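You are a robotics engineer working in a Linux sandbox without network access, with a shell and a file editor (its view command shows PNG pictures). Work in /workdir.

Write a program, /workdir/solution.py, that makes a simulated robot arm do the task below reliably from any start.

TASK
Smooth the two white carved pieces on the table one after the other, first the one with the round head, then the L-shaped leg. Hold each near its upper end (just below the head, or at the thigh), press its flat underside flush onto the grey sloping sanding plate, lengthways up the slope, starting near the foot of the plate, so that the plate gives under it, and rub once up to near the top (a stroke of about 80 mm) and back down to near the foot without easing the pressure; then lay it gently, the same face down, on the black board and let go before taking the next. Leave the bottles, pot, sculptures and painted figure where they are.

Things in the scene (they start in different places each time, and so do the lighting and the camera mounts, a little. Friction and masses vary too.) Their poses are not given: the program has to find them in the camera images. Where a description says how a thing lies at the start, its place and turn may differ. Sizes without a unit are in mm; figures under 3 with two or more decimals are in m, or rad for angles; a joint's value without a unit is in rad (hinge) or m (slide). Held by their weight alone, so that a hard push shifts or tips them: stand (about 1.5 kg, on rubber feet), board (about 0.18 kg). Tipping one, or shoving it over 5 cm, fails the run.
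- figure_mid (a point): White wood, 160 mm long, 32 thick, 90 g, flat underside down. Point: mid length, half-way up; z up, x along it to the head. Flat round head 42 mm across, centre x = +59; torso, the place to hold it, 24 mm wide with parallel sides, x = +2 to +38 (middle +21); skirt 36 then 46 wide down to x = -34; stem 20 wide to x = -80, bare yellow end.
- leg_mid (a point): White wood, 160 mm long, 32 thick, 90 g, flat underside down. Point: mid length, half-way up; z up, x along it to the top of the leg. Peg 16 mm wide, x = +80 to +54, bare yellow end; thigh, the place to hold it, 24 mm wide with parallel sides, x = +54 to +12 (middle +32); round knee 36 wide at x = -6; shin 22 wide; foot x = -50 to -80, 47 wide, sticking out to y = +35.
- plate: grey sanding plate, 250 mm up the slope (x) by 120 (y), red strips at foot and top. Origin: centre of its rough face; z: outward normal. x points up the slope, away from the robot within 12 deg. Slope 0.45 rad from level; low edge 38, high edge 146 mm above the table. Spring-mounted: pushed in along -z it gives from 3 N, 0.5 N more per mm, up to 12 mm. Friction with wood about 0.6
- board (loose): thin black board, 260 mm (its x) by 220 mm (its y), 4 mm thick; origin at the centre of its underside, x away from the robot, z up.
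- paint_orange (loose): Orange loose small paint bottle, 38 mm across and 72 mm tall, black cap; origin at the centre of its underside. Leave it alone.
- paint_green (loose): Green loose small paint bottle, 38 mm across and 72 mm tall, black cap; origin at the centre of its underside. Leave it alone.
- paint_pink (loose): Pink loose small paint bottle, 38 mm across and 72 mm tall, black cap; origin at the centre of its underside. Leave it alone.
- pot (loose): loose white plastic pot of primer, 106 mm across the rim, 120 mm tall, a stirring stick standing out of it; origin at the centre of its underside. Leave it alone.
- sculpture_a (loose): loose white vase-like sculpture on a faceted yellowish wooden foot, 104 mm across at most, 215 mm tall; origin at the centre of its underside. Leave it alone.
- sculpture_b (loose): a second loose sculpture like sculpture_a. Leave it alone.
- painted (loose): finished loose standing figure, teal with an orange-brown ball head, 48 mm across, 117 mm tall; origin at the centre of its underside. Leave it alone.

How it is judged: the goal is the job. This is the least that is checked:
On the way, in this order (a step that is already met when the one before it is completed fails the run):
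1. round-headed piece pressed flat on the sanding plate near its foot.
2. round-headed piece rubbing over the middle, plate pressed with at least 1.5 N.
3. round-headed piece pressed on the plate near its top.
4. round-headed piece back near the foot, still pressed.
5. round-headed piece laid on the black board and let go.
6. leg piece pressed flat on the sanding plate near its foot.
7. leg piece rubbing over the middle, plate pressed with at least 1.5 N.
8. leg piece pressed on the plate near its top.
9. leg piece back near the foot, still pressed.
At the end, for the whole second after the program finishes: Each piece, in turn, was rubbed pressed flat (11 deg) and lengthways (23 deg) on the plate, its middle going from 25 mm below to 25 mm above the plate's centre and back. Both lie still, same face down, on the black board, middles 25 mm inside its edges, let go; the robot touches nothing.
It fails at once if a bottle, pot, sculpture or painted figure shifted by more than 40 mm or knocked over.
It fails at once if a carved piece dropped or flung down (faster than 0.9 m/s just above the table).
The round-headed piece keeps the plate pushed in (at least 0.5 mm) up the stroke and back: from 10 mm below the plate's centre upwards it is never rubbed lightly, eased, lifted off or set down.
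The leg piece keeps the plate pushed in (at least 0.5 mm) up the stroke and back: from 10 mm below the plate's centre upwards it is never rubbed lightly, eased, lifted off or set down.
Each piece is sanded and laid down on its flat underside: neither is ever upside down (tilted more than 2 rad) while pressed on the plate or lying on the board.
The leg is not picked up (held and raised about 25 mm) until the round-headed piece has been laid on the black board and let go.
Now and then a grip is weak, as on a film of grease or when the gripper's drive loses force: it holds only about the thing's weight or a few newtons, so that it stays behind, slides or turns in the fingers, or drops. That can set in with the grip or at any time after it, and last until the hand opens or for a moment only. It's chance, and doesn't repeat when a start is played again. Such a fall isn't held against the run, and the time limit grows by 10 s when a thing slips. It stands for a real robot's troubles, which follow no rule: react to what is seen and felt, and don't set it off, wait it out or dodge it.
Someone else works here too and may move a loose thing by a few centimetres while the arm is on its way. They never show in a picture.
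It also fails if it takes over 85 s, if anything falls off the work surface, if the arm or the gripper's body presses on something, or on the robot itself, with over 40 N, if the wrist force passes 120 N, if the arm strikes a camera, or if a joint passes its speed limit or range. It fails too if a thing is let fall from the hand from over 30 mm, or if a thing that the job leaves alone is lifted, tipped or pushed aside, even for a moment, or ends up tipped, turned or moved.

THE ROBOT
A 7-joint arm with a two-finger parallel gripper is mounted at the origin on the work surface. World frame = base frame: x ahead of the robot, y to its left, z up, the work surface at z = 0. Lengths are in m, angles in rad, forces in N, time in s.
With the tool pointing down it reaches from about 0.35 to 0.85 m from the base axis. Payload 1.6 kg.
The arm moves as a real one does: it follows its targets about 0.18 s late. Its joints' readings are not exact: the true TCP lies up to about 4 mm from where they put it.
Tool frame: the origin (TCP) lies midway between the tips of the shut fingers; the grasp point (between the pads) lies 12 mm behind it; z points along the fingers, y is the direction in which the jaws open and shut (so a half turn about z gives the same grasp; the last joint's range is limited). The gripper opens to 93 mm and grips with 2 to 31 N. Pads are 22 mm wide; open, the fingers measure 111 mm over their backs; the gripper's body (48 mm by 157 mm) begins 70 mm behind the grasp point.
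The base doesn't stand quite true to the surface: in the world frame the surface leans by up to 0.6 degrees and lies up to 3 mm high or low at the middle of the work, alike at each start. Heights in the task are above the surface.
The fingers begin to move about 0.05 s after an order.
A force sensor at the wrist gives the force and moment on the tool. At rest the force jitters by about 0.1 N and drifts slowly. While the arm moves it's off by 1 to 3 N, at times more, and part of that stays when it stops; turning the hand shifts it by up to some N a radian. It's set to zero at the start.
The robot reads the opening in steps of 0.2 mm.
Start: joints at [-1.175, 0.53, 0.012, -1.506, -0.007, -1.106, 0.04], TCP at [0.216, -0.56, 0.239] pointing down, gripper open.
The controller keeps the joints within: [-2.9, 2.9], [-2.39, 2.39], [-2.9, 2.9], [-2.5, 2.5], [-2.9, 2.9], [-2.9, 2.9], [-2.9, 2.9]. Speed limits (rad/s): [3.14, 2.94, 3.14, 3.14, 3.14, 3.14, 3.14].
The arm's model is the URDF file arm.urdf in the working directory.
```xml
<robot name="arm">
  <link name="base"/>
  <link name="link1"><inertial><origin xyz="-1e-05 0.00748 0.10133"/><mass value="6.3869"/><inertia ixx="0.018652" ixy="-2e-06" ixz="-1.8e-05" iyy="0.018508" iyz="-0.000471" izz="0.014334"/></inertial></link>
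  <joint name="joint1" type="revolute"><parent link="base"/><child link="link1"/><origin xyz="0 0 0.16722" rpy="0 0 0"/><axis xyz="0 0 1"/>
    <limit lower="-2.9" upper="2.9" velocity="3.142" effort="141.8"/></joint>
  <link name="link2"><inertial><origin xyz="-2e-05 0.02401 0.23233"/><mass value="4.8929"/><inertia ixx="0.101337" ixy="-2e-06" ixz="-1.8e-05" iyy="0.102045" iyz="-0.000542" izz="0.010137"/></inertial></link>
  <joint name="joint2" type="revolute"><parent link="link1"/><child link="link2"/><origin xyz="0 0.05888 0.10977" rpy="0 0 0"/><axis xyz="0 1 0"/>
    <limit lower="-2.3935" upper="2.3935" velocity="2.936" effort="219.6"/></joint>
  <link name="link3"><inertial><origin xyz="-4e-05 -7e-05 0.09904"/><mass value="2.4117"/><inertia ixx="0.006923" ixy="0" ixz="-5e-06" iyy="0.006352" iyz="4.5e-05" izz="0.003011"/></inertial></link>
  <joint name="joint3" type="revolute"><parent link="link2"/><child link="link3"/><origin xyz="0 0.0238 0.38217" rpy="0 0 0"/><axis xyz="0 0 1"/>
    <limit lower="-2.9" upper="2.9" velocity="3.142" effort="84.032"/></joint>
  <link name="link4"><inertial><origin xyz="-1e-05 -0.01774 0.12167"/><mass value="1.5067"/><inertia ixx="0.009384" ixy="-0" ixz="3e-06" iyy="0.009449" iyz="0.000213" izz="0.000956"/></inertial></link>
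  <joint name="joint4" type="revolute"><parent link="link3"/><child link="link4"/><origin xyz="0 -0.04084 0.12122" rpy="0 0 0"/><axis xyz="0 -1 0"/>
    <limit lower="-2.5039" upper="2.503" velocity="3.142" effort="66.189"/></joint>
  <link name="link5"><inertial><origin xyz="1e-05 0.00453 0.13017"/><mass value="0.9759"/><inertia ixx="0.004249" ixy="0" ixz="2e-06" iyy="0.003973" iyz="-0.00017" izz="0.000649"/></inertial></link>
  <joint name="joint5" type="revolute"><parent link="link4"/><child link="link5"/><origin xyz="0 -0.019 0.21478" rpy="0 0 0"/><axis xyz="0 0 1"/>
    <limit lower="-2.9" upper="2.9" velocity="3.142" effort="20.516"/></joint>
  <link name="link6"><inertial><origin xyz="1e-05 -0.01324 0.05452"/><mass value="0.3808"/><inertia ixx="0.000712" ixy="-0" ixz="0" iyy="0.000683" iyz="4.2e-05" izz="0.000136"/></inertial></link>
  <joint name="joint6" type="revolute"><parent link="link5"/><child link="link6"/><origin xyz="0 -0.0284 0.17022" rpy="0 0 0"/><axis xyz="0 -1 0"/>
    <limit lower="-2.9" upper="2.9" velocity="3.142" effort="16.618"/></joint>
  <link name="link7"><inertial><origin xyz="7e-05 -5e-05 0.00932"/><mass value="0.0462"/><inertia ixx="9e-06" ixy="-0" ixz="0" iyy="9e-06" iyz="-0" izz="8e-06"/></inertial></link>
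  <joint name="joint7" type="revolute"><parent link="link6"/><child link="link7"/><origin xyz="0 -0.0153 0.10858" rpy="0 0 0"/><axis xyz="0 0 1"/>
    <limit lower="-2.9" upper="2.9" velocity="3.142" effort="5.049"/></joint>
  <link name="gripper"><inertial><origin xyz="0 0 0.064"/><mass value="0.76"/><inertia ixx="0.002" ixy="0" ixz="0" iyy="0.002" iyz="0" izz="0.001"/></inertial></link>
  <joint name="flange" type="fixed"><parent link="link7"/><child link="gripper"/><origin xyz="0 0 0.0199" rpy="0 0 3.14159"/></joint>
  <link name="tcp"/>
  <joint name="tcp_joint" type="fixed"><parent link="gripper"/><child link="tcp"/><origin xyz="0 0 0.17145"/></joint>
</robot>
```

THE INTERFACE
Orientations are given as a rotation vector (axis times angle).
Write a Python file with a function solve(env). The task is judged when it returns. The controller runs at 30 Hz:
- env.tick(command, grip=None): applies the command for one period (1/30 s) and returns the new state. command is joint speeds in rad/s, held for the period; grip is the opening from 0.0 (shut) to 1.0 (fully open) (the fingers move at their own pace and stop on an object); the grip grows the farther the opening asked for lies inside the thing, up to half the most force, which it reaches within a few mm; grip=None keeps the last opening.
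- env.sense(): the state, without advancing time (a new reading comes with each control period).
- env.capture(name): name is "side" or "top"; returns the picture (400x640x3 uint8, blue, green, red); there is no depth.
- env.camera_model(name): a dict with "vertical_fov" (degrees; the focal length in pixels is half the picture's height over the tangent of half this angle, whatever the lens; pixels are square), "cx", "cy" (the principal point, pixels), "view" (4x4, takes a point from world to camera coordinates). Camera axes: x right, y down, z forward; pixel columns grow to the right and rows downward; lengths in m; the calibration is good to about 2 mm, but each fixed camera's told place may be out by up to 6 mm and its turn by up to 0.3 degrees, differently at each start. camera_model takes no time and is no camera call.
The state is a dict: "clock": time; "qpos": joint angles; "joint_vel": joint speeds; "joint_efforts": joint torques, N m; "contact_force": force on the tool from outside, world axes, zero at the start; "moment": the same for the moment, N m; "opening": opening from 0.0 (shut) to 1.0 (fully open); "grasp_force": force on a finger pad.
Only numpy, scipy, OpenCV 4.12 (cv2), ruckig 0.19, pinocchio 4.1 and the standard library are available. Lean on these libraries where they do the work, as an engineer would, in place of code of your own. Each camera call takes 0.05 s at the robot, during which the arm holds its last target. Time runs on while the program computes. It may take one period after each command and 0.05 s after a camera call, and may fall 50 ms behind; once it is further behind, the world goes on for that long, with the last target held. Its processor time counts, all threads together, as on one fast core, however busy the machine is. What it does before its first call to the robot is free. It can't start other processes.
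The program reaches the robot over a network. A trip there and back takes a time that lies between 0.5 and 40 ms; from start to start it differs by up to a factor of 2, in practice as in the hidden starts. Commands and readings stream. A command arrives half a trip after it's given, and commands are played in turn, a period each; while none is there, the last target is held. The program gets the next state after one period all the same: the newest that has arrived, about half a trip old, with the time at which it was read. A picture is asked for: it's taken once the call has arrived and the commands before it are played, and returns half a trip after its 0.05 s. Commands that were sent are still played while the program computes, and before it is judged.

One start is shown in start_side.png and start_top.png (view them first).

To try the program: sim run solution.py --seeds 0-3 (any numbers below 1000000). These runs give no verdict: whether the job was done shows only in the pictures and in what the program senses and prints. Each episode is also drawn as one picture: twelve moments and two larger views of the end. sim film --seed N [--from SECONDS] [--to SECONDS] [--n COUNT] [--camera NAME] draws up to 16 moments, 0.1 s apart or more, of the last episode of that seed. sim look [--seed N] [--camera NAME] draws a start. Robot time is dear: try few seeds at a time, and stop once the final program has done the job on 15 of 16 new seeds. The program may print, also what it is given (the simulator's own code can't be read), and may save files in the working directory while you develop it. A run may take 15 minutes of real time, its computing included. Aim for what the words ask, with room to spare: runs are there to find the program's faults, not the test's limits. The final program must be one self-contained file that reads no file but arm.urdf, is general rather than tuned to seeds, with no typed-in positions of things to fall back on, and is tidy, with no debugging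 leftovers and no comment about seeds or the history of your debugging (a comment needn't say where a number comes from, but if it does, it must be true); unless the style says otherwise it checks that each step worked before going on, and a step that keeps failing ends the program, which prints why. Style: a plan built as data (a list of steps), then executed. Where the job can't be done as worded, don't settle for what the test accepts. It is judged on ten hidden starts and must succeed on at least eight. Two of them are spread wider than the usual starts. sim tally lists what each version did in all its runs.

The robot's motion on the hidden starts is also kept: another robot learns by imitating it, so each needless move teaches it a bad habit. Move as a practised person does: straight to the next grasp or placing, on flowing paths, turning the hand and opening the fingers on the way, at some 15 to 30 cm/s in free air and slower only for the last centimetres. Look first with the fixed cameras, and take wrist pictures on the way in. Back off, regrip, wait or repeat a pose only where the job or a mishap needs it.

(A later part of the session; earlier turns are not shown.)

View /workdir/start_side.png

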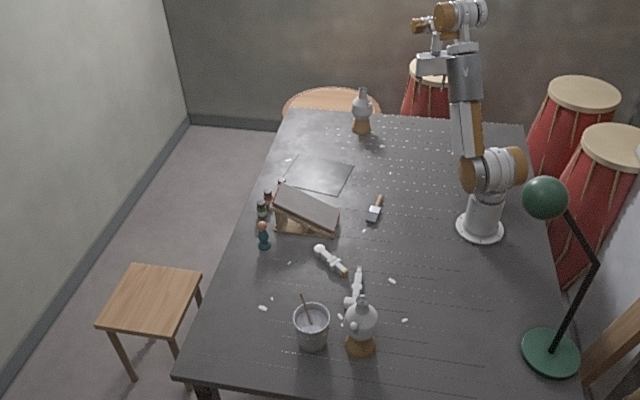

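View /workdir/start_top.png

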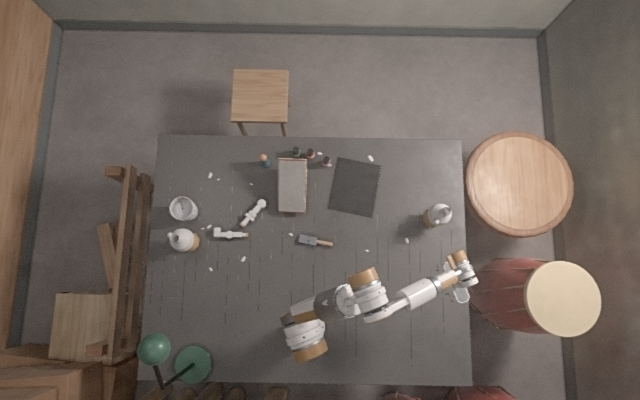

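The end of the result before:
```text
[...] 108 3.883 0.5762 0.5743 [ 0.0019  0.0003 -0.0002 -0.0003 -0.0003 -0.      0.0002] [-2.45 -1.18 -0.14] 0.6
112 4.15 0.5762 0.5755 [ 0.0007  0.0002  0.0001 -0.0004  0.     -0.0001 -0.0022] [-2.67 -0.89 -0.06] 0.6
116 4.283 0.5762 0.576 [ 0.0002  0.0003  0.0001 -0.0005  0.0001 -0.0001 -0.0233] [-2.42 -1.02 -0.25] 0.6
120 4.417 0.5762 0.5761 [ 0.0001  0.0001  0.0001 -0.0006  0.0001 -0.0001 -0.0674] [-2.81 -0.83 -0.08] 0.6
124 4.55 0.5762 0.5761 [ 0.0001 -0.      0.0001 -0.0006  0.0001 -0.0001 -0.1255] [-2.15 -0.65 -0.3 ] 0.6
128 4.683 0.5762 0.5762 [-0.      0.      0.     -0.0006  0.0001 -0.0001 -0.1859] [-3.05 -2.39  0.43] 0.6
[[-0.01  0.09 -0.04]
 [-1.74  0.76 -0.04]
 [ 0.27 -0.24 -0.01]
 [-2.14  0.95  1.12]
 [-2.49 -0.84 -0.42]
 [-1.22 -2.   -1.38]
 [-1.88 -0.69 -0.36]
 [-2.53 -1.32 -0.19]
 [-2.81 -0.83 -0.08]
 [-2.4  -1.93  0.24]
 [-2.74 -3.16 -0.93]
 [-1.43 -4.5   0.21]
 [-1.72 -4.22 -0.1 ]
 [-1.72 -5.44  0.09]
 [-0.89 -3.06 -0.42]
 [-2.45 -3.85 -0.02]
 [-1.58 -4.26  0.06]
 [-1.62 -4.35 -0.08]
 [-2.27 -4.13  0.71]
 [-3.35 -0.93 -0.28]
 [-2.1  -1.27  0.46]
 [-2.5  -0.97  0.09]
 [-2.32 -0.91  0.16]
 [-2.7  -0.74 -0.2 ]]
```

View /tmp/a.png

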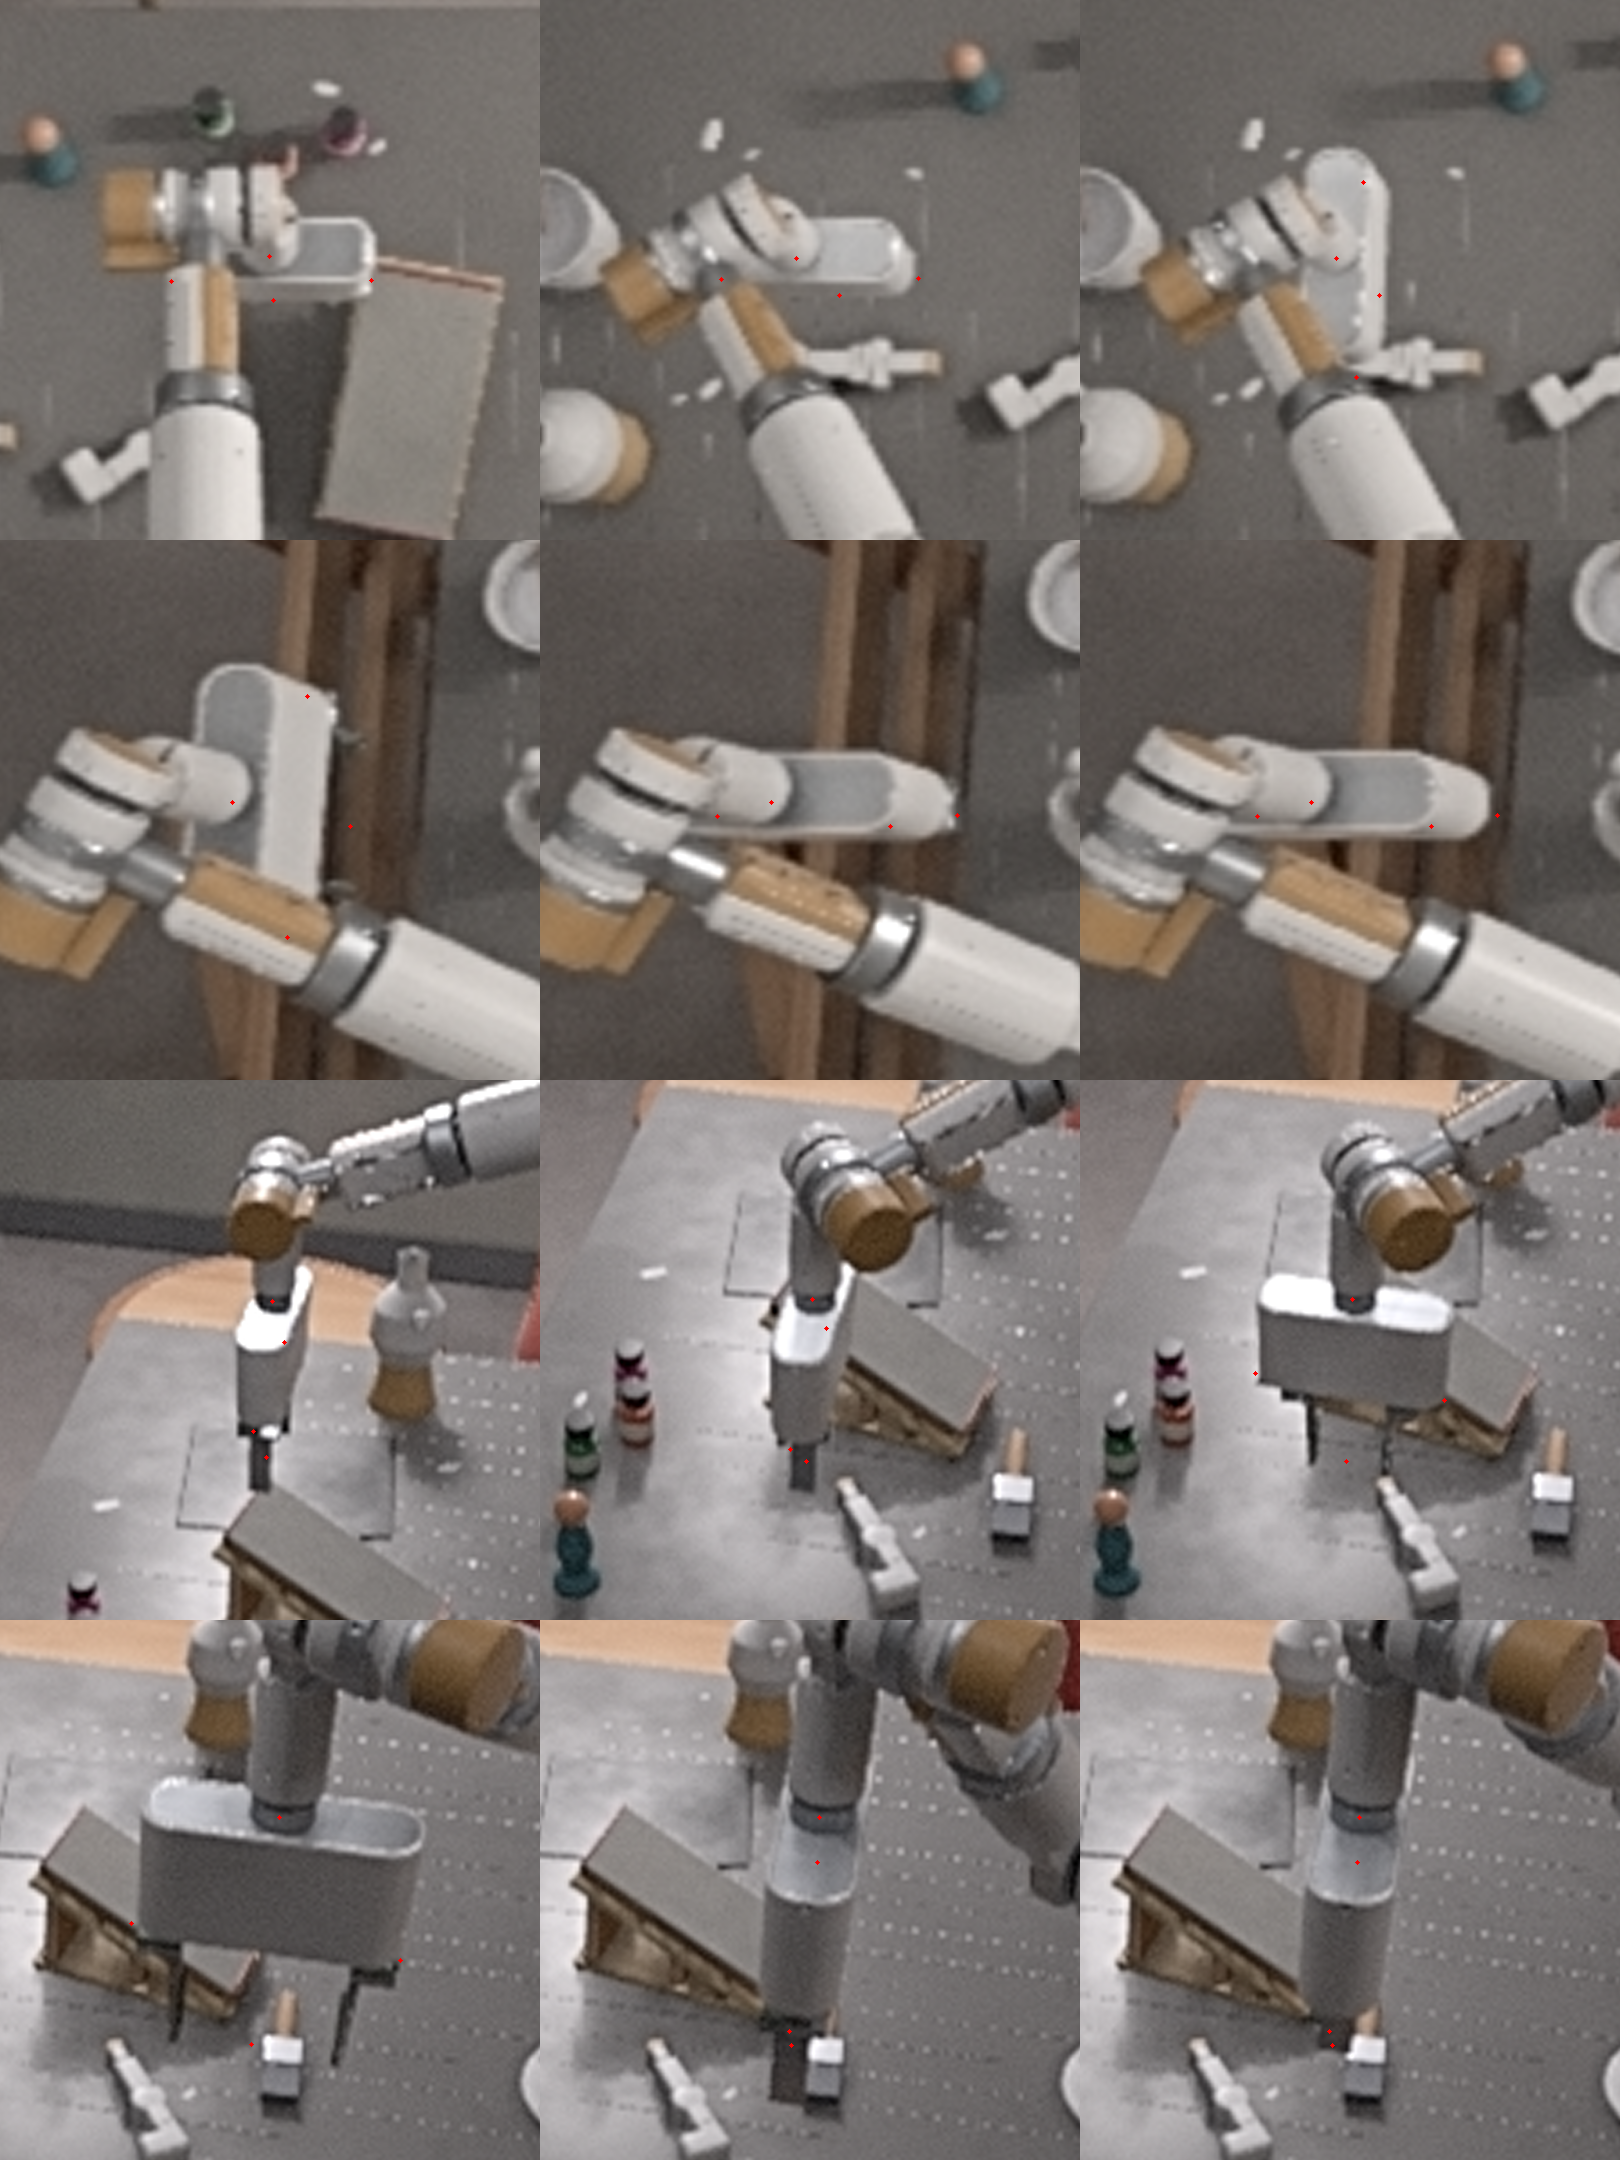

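```bash
cd /workdir; cat > /tmp/c.py <<'E'
import pickle,cv2,numpy as np
np.set_printoptions(precision=1,suppress=True,linewidth=200)
def P(m):
    f=200/np.tan(np.radians(m['vertical_fov'])/2); return np.array([[f,0,m['cx']],[0,f,m['cy']],[0,0,1]])@m['view'][:3]
def rect(im,m,z,res=.002,x0=1.05,y0=.8,n=(800,600)):
    A=np.array([[0,-res,x0],[-res,0,y0],[0,0,z],[0,0,1]])
    return cv2.warpPerspective(im,P(m)@A,n,flags=cv2.INTER_CUBIC|cv2.WARP_INVERSE_MAP)
S=[pickle.load(open(f'data/s{s}.pkl','rb')) for s in range(24)]
out=[]
for n in ('top','side'):
    R=np.array([rect(d[n][0],d[n+'_m'],0.0) for d in S]); med=np.median(R,0).astype(np.uint8); out.append(med)
    g=R.mean(3).astype(np.float32); 
    for (x,y) in [(.405,.305),(.49,-.43),(.86,-.28),(.785,.455),(.36,.45)]:
        pass
    mg=cv2.GaussianBlur(med.mean(2).astype(np.float32),(0,0),2)-cv2.GaussianBlur(med.mean(2).astype(np.float32),(0,0),8)
    pk=np.argwhere((mg==cv2.dilate(mg,np.ones((21,21))))&(mg>14))
    for r,c in pk:
        if not(60<r<420 and 130<c<680): continue
        o=[]
        for gi in g:
            w=gi[r-14:r+15,c-14:c+15]; w=cv2.GaussianBlur(w,(0,0),1.5); w=np.clip(w-(np.median(w)+w.max())/2,0,None)
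            yy,xx=np.mgrid[-14:15,-14:15]; o.append([-(w*yy).sum()/w.sum()*2,-(w*xx).sum()/w.sum()*2])
        o=np.array(o); m=np.median(o,0)
        print(n,(1050-2*r+m[0]).round(1),(800-2*c+m[1]).round(1)); print('  ',(o-m)[:,0]); print('  ',(o-m)[:,1])
cv2.imwrite('/tmp/a.png',np.hstack(out))
for n in ('top','side'): print([np.linalg.inv(d[n+'_m']['view'])[:3,3]*1000 for d in S[:6]])
E
python3 /tmp/c.py
```

View /tmp/a.png

```text
top 821.0 -49.8
   [  3.8  -8.    9.4   1.   -7.8  -2.8  -0.7   1.7   0.3   6.7  -2.2 -10.6   0.6   7.1  -3.4   4.1  -3.7  -9.7  -1.2   2.8  -2.3   8.3   8.9  -0.3]
   [ -0.1  13.8   0.1  -8.5  -3.9  -2.2  -5.   -1.6  -5.8   0.4   0.1  -2.1   3.8   1.9   6.1 -18.1  -8.9   6.4   4.3   8.3  -9.    6.7  16.7  -8.5]
top 799.5 -300.5
   [ 4.  -6.7 10.9  1.6 -7.6 -2.8  2.4  3.4  1.1  7.  -1.5 -8.8  0.3  7.8 -1.7 -2.8 -3.6 -8.2 -0.5  5.2 -1.   8.9  1.  -0.3]
   [ 0.1 15.3 -0.1 -7.8 -2.5 -0.7 -5.1 -2.1 -5.   0.5  1.3 -0.9  4.4  1.6  4.8  5.9 -8.8  7.7  5.   9.2 -9.5  7.5 -3.4 -7.5]
top 761.6 -100.3
   [  3.3   2.3   8.9   3.6  -9.5   3.   -1.3   0.4  -2.6   5.5 -12.6  -8.1  -0.4   6.4  -6.4 -10.  -23.3 -21.2  -1.4   2.7 -14.9   6.1   1.6  24.7]
   [  2.7 -21.5  -0.3  -9.6  -1.9   5.4  -5.2  -2.   -4.1   0.3   7.8 -22.4   4.6   2.  -16.5  -4.6   2.   -7.6   4.3   8.5  22.6   8.5  24.4 -19.8]
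top 701.1 480.1
   [  5.5  -7.7   9.7  -0.3  -4.1  -0.2  -3.1  -0.2   1.9   8.1   1.2 -10.8   2.9   7.5  -5.3  -4.4  -2.9  -9.1   0.2   1.2  -3.6   9.3   1.5   2.5]
   [ 0.6 11.3  1.1 -7.3 -5.  -2.3 -6.  -2.6 -4.2  0.1 -0.1 -2.4  4.   3.   4.4  4.7 -9.   6.4  2.8  7.1 -8.8  9.1 -2.3 -7.4]
top 660.4 281.0
   [  5.9   5.    9.8   0.2  -5.   -0.2  -1.8  -5.2   1.5   7.8  -0.4 -10.3   3.    7.2  -3.6  -3.9  -2.7  -8.8   0.6   2.5  -2.5   0.2 -21.9   2.2]
   [  0.4  17.1   0.8 -12.2  -4.5  -2.   -6.7  -6.5  -5.6  -0.4  -0.8  -2.6   3.2   1.7   3.7   4.2  -9.5   5.1   3.    7.2  -9.5  22.4   2.   -7.2]
top 447.5 470.1
   [  8.7  -8.1  -9.  -13.1  -0.3   3.5 -11.5   2.5   4.6  -6.8  14.9  -7.5   9.9  10.3  23.   -4.    0.2  -5.4  -5.7   1.7  -0.2  11.3   6.7  -5.1]
   [  1.8  -3.5  14.7  15.6  -3.   -1.6  11.8  -2.9  -2.5  15.2  -7.7  -2.2  12.3   3.1 -10.9  -3.3 -15.2   6.6  19.4   1.6  -8.6   9.6  -4.8   5.9]
top 436.9 491.2
   [ 18.   -5.2 -13.7 -13.9  -9.4  11.9  -0.7   8.9  -4.5  -8.2  11.1  -0.9  13.9  20.7   6.9  17.8  -5.    5.2  -2.4   9.8   0.7  22.3  -9.7 -10.9]
   [-17.3  -4.8  21.   12.2  17.3 -18.9  14.8 -14.4  15.1  25.8   1.8 -13.8   2.4 -14.1 -13.4  -5.6  32.2 -14.7  21.2  -4.3  -1.8 -10.5  21.2  20.6]
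top 420.5 80.4
   [ 4.7 -6.6  8.2  0.4 -5.3 -1.6 -0.7 17.3  1.   7.3 -0.8 -9.6  1.4  6.6 -3.5 -3.8 -3.4 -8.  -0.4  3.6 -2.8  7.6  0.5  0.7]
   [  1.2  12.   -0.6  -8.3  -2.1  -0.8  -6.2 -19.1  -4.    0.7   0.6  -2.2   4.3   1.7   3.5   4.1  -8.2   6.8   4.2   5.7  -8.6   7.8  -2.1  -6.3]
top 399.7 -469.6
   [  3.1  -6.4   9.3   1.3  -7.6  -3.3   2.7   3.9   0.3   6.1  -1.2  -8.1  -0.    6.6  -1.3  -2.3 -10.5 -15.3   1.1   6.7  -1.7   6.9   0.   -1.4]
   [  1.4  14.9  -0.9  -8.6  -1.1   0.9  -6.1  -3.3  -4.2   1.1   2.3  -2.3   6.    1.4   3.7   4.7 -22.1 -24.1   5.9   7.8 -10.9   7.7  -1.5  -4.7]
top 348.5 -279.8
   [  5.3  -4.7 -25.5  20.6  -5.1  -1.2   2.1   3.7   2.3   8.1   0.1  -6.8   0.1 -20.2  -0.7  -1.5  -2.5  -1.3   2.3  -0.1  -0.1   8.9   1.1   1. ]
   [  1.1  13.6  21.7  -2.1  -0.7   0.7  -6.6  -3.8  -3.4   1.4   1.6  -2.2 -11.3  17.7   3.7   4.6  -7.7  19.1   4.9 -20.6 -10.4   8.8  -1.6  -6.1]
top 301.1 300.8
   [  4.9  -7.7   8.4  -0.1  -4.3  -0.1  -3.    0.1   0.6   7.1  -0.3 -10.3   2.7   5.6  -4.9  -4.1  -3.3  -8.5   0.5   2.1  -3.7   7.5   0.3   0.9]
   [  0.8  11.5  -0.2  -8.6  -3.3  -2.   -7.6  -5.2  -4.2   0.2   0.5  -3.5   3.5   1.5   1.8   3.2 -10.    5.7   2.3   4.4 -10.3   8.1  -2.6  -6.3]
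top 247.9 -306.8
   [ 6.5 -2.4  4.2 -0.1  2.7  2.4 -0.5  8.5 -1.4  9.1 -4.1  0.2 -0.5  0.3 -2.5  0.1 -1.  -8.   2.4  0.1 -3.4 -2.2 21.4 -1.3]
   [  3.8  17.6 -16.3 -12.1  -0.2 -19.4  -1.5  -1.6 -14.8 -14.5   3.9  -5.9  -2.1   0.2   0.5  12.4   1.7   3.4   2.2   9.6 -18.9   2.8  11.6  -2.6]
top 251.8 450.4
   [  4.6  10.8   7.2  -0.5  -4.1  -0.5  -3.7  -0.7   1.    7.3   0.1 -11.1  15.1   5.8  -5.7  -4.7  -3.9  -9.1   0.2   1.8  -3.9   7.   -0.1   1.7]
   [  1.7  16.1   0.6  -7.6  -2.6  -0.6  -8.   -4.7  -3.3   0.7   1.3  -2.9 -13.6   2.7   2.7   4.2  -8.9   6.5   2.5   4.8  -9.5   9.1  -1.6  -5.2]
side 920.4 434.9
   [ 24.3  16.4  14.4  19.8  -3.1 -23.9  -1.7  -0.9  -3.3 -25.5   2.  -20.7  -0.4  25.8 -22.   27.1 -21.1   0.4 -25.2   8.2   3.7  25.9   5.3  -6. ]
   [  5.5   7.4  -1.7   0.   -0.    4.   11.9  -1.3  -6.5   2.2  -3.5 -10.8  -6.1   4.3   6.3  11.4  -1.5  -3.6   3.6  -2.9  -4.9   4.4   0.9  -2.3]
side 801.0 -298.7
   [ -8.2  -7.3  10.8   1.1  -2.8  -0.    2.4   4.6  -4.2  -3.7  -4.5   6.5   7.2  -6.7   5.5  -9.5   9.5   4.3  -3.4  10.5   8.2 -10.2  -4.6   0. ]
   [ 10.7  -0.4   7.7 -17.2   9.3   3.4  -5.7  -0.8 -17.2  21.8  14.6  -2.6  -0.1   0.1  -4.7   4.  -12.3 -12.9  16.   -3.7 -11.3   5.5   3.3   1.7]
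side 700.5 479.5
   [-6.4 -4.1 10.7  1.7 -2.1  0.8  3.6  2.6 -2.9 -3.2 -3.2  6.   3.5 -5.1  4.2 -6.   7.8  1.8 -0.8  8.6  6.7 -7.2 -3.3 -3.1]
   [  4.3  -1.2   6.7  -7.1   4.1   1.3  -1.3   1.  -10.9  10.4   9.2  -2.2   1.9  -0.3  -2.2   3.1  -7.9  -6.5   9.5  -1.2  -6.1   2.1   0.3  -0.9]
side 455.3 463.0
   [-19.6 -22.5   6.1  -2.    7.9  23.5 -15.6   4.5   5.6  -2.   13.1   0.6  -6.9  12.1  -0.6   5.9 -29.6  -6.3  -6.4  20.9   0.8  18.8 -13.6  -7.2]
   [  1.6 -12.5  14.4  -0.7  -0.5 -16.5  15.5 -21.2 -16.4  20.1  -7.8   4.2   0.8  12.1   3.8  -8.5 -18.5   0.5 -19.2 -18.2   3.2 -12.7   4.6   4.6]
side 421.6 80.6
   [ 14.6  -5.7   8.8  -0.7   3.4  -0.4   0.5 -20.2  -5.1   1.3  16.  -20.6   3.7  -6.7   3.7  -8.    6.7   0.4  -0.9   8.4 -17.8  17.6  -4.5  -2. ]
   [ 15.3  -0.    8.5  -9.8  -6.3   3.    0.  -23.  -10.6  18.    7.2   9.7   0.3  -1.   -2.4   4.1  -8.   -7.1  16.4  -0.9  -7.3  13.    1.9  -0.9]
side 401.7 -466.9
   [ -8.7  -6.5  13.1  -3.7  -0.6   0.6   0.9   5.2  -5.7   2.3  -1.3   5.6   5.9  -6.    4.8  -8.3   6.6  19.7  -1.4  10.6   8.7 -10.7  -3.8  -1.2]
   [ 10.2   0.   11.8 -18.    8.7   6.5  -1.4  -0.  -17.5  24.2  14.5  -2.7  -1.4  -1.7  -3.6   5.2 -21.4  22.3  18.5  -2.9  -9.9   6.4   4.   -0.7]
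side 350.4 -273.7
   [ -3.8  -4.5  20.7  13.3  17.3   1.6   1.    5.1  -5.1   3.9  -1.6  -9.4 -18.4 -21.9   5.5  -7.    7.8   2.4  -0.1 -12.2  17.7  -6.7  -2.7   0.1]
   [  6.   -3.4 -19.9 -23.8   7.4   0.8  -3.2  -3.  -19.7  17.1   9.8 -17.6   6.   22.8  -7.2   0.3 -14.1  -7.4  11.6  21.   13.2   2.7  -0.3  -4.2]
side 301.5 300.8
   [ -4.9   9.6  10.9  -1.3  -0.5   0.7   0.5   2.1  -5.3   1.1  -2.7   5.1 -26.7  -6.8   2.8  -6.8   6.5  10.5  -1.3   8.1   6.   -6.8  -4.4  -2.7]
   [  4.6  -7.5   8.1  -7.2   3.7   1.3   1.   -0.1 -11.   13.    9.8  -3.5 -24.6  -2.   -3.    3.6  -8.7   7.9  10.9  -1.8  -6.7   3.3   0.1  -2.8]
side 251.0 450.5
   [-3.9 -5.5 11.5 -0.3 -0.2  0.4  1.4  2.5 -4.5  1.6 -2.3  5.2  1.9 -6.2  3.3 -6.2  6.4  0.1 -0.1  8.   6.  -6.1 -3.7 -2.5]
   [  4.3 -14.7   7.8  -5.6   3.    1.5   1.3   0.4 -10.6  11.4   9.2  -2.8  -0.2  -1.7  -2.7   3.5  -7.5  -5.6  10.2  -1.5  -6.1   2.7   0.2  -3.1]
[array([ 216. ,  -29.1, 1971.7]), array([ 198.4,  -18.6, 1992.7]), array([ 209.8,   -1.6, 1998.2]), array([ 222.9,  -18.4, 1999.1]), array([ 199.5,  -31.7, 1996.1]), array([ 208.4,   -6.7, 1983.9])]
[array([ 320.1, 1397. , 1283.2]), array([ 319.6, 1411.3, 1297.7]), array([ 315.8, 1415.2, 1319.4]), array([ 299.7, 1420.9, 1283.9]), array([ 335.2, 1384.1, 1312.2]), array([ 302.6, 1408. , 1303. ])]
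```

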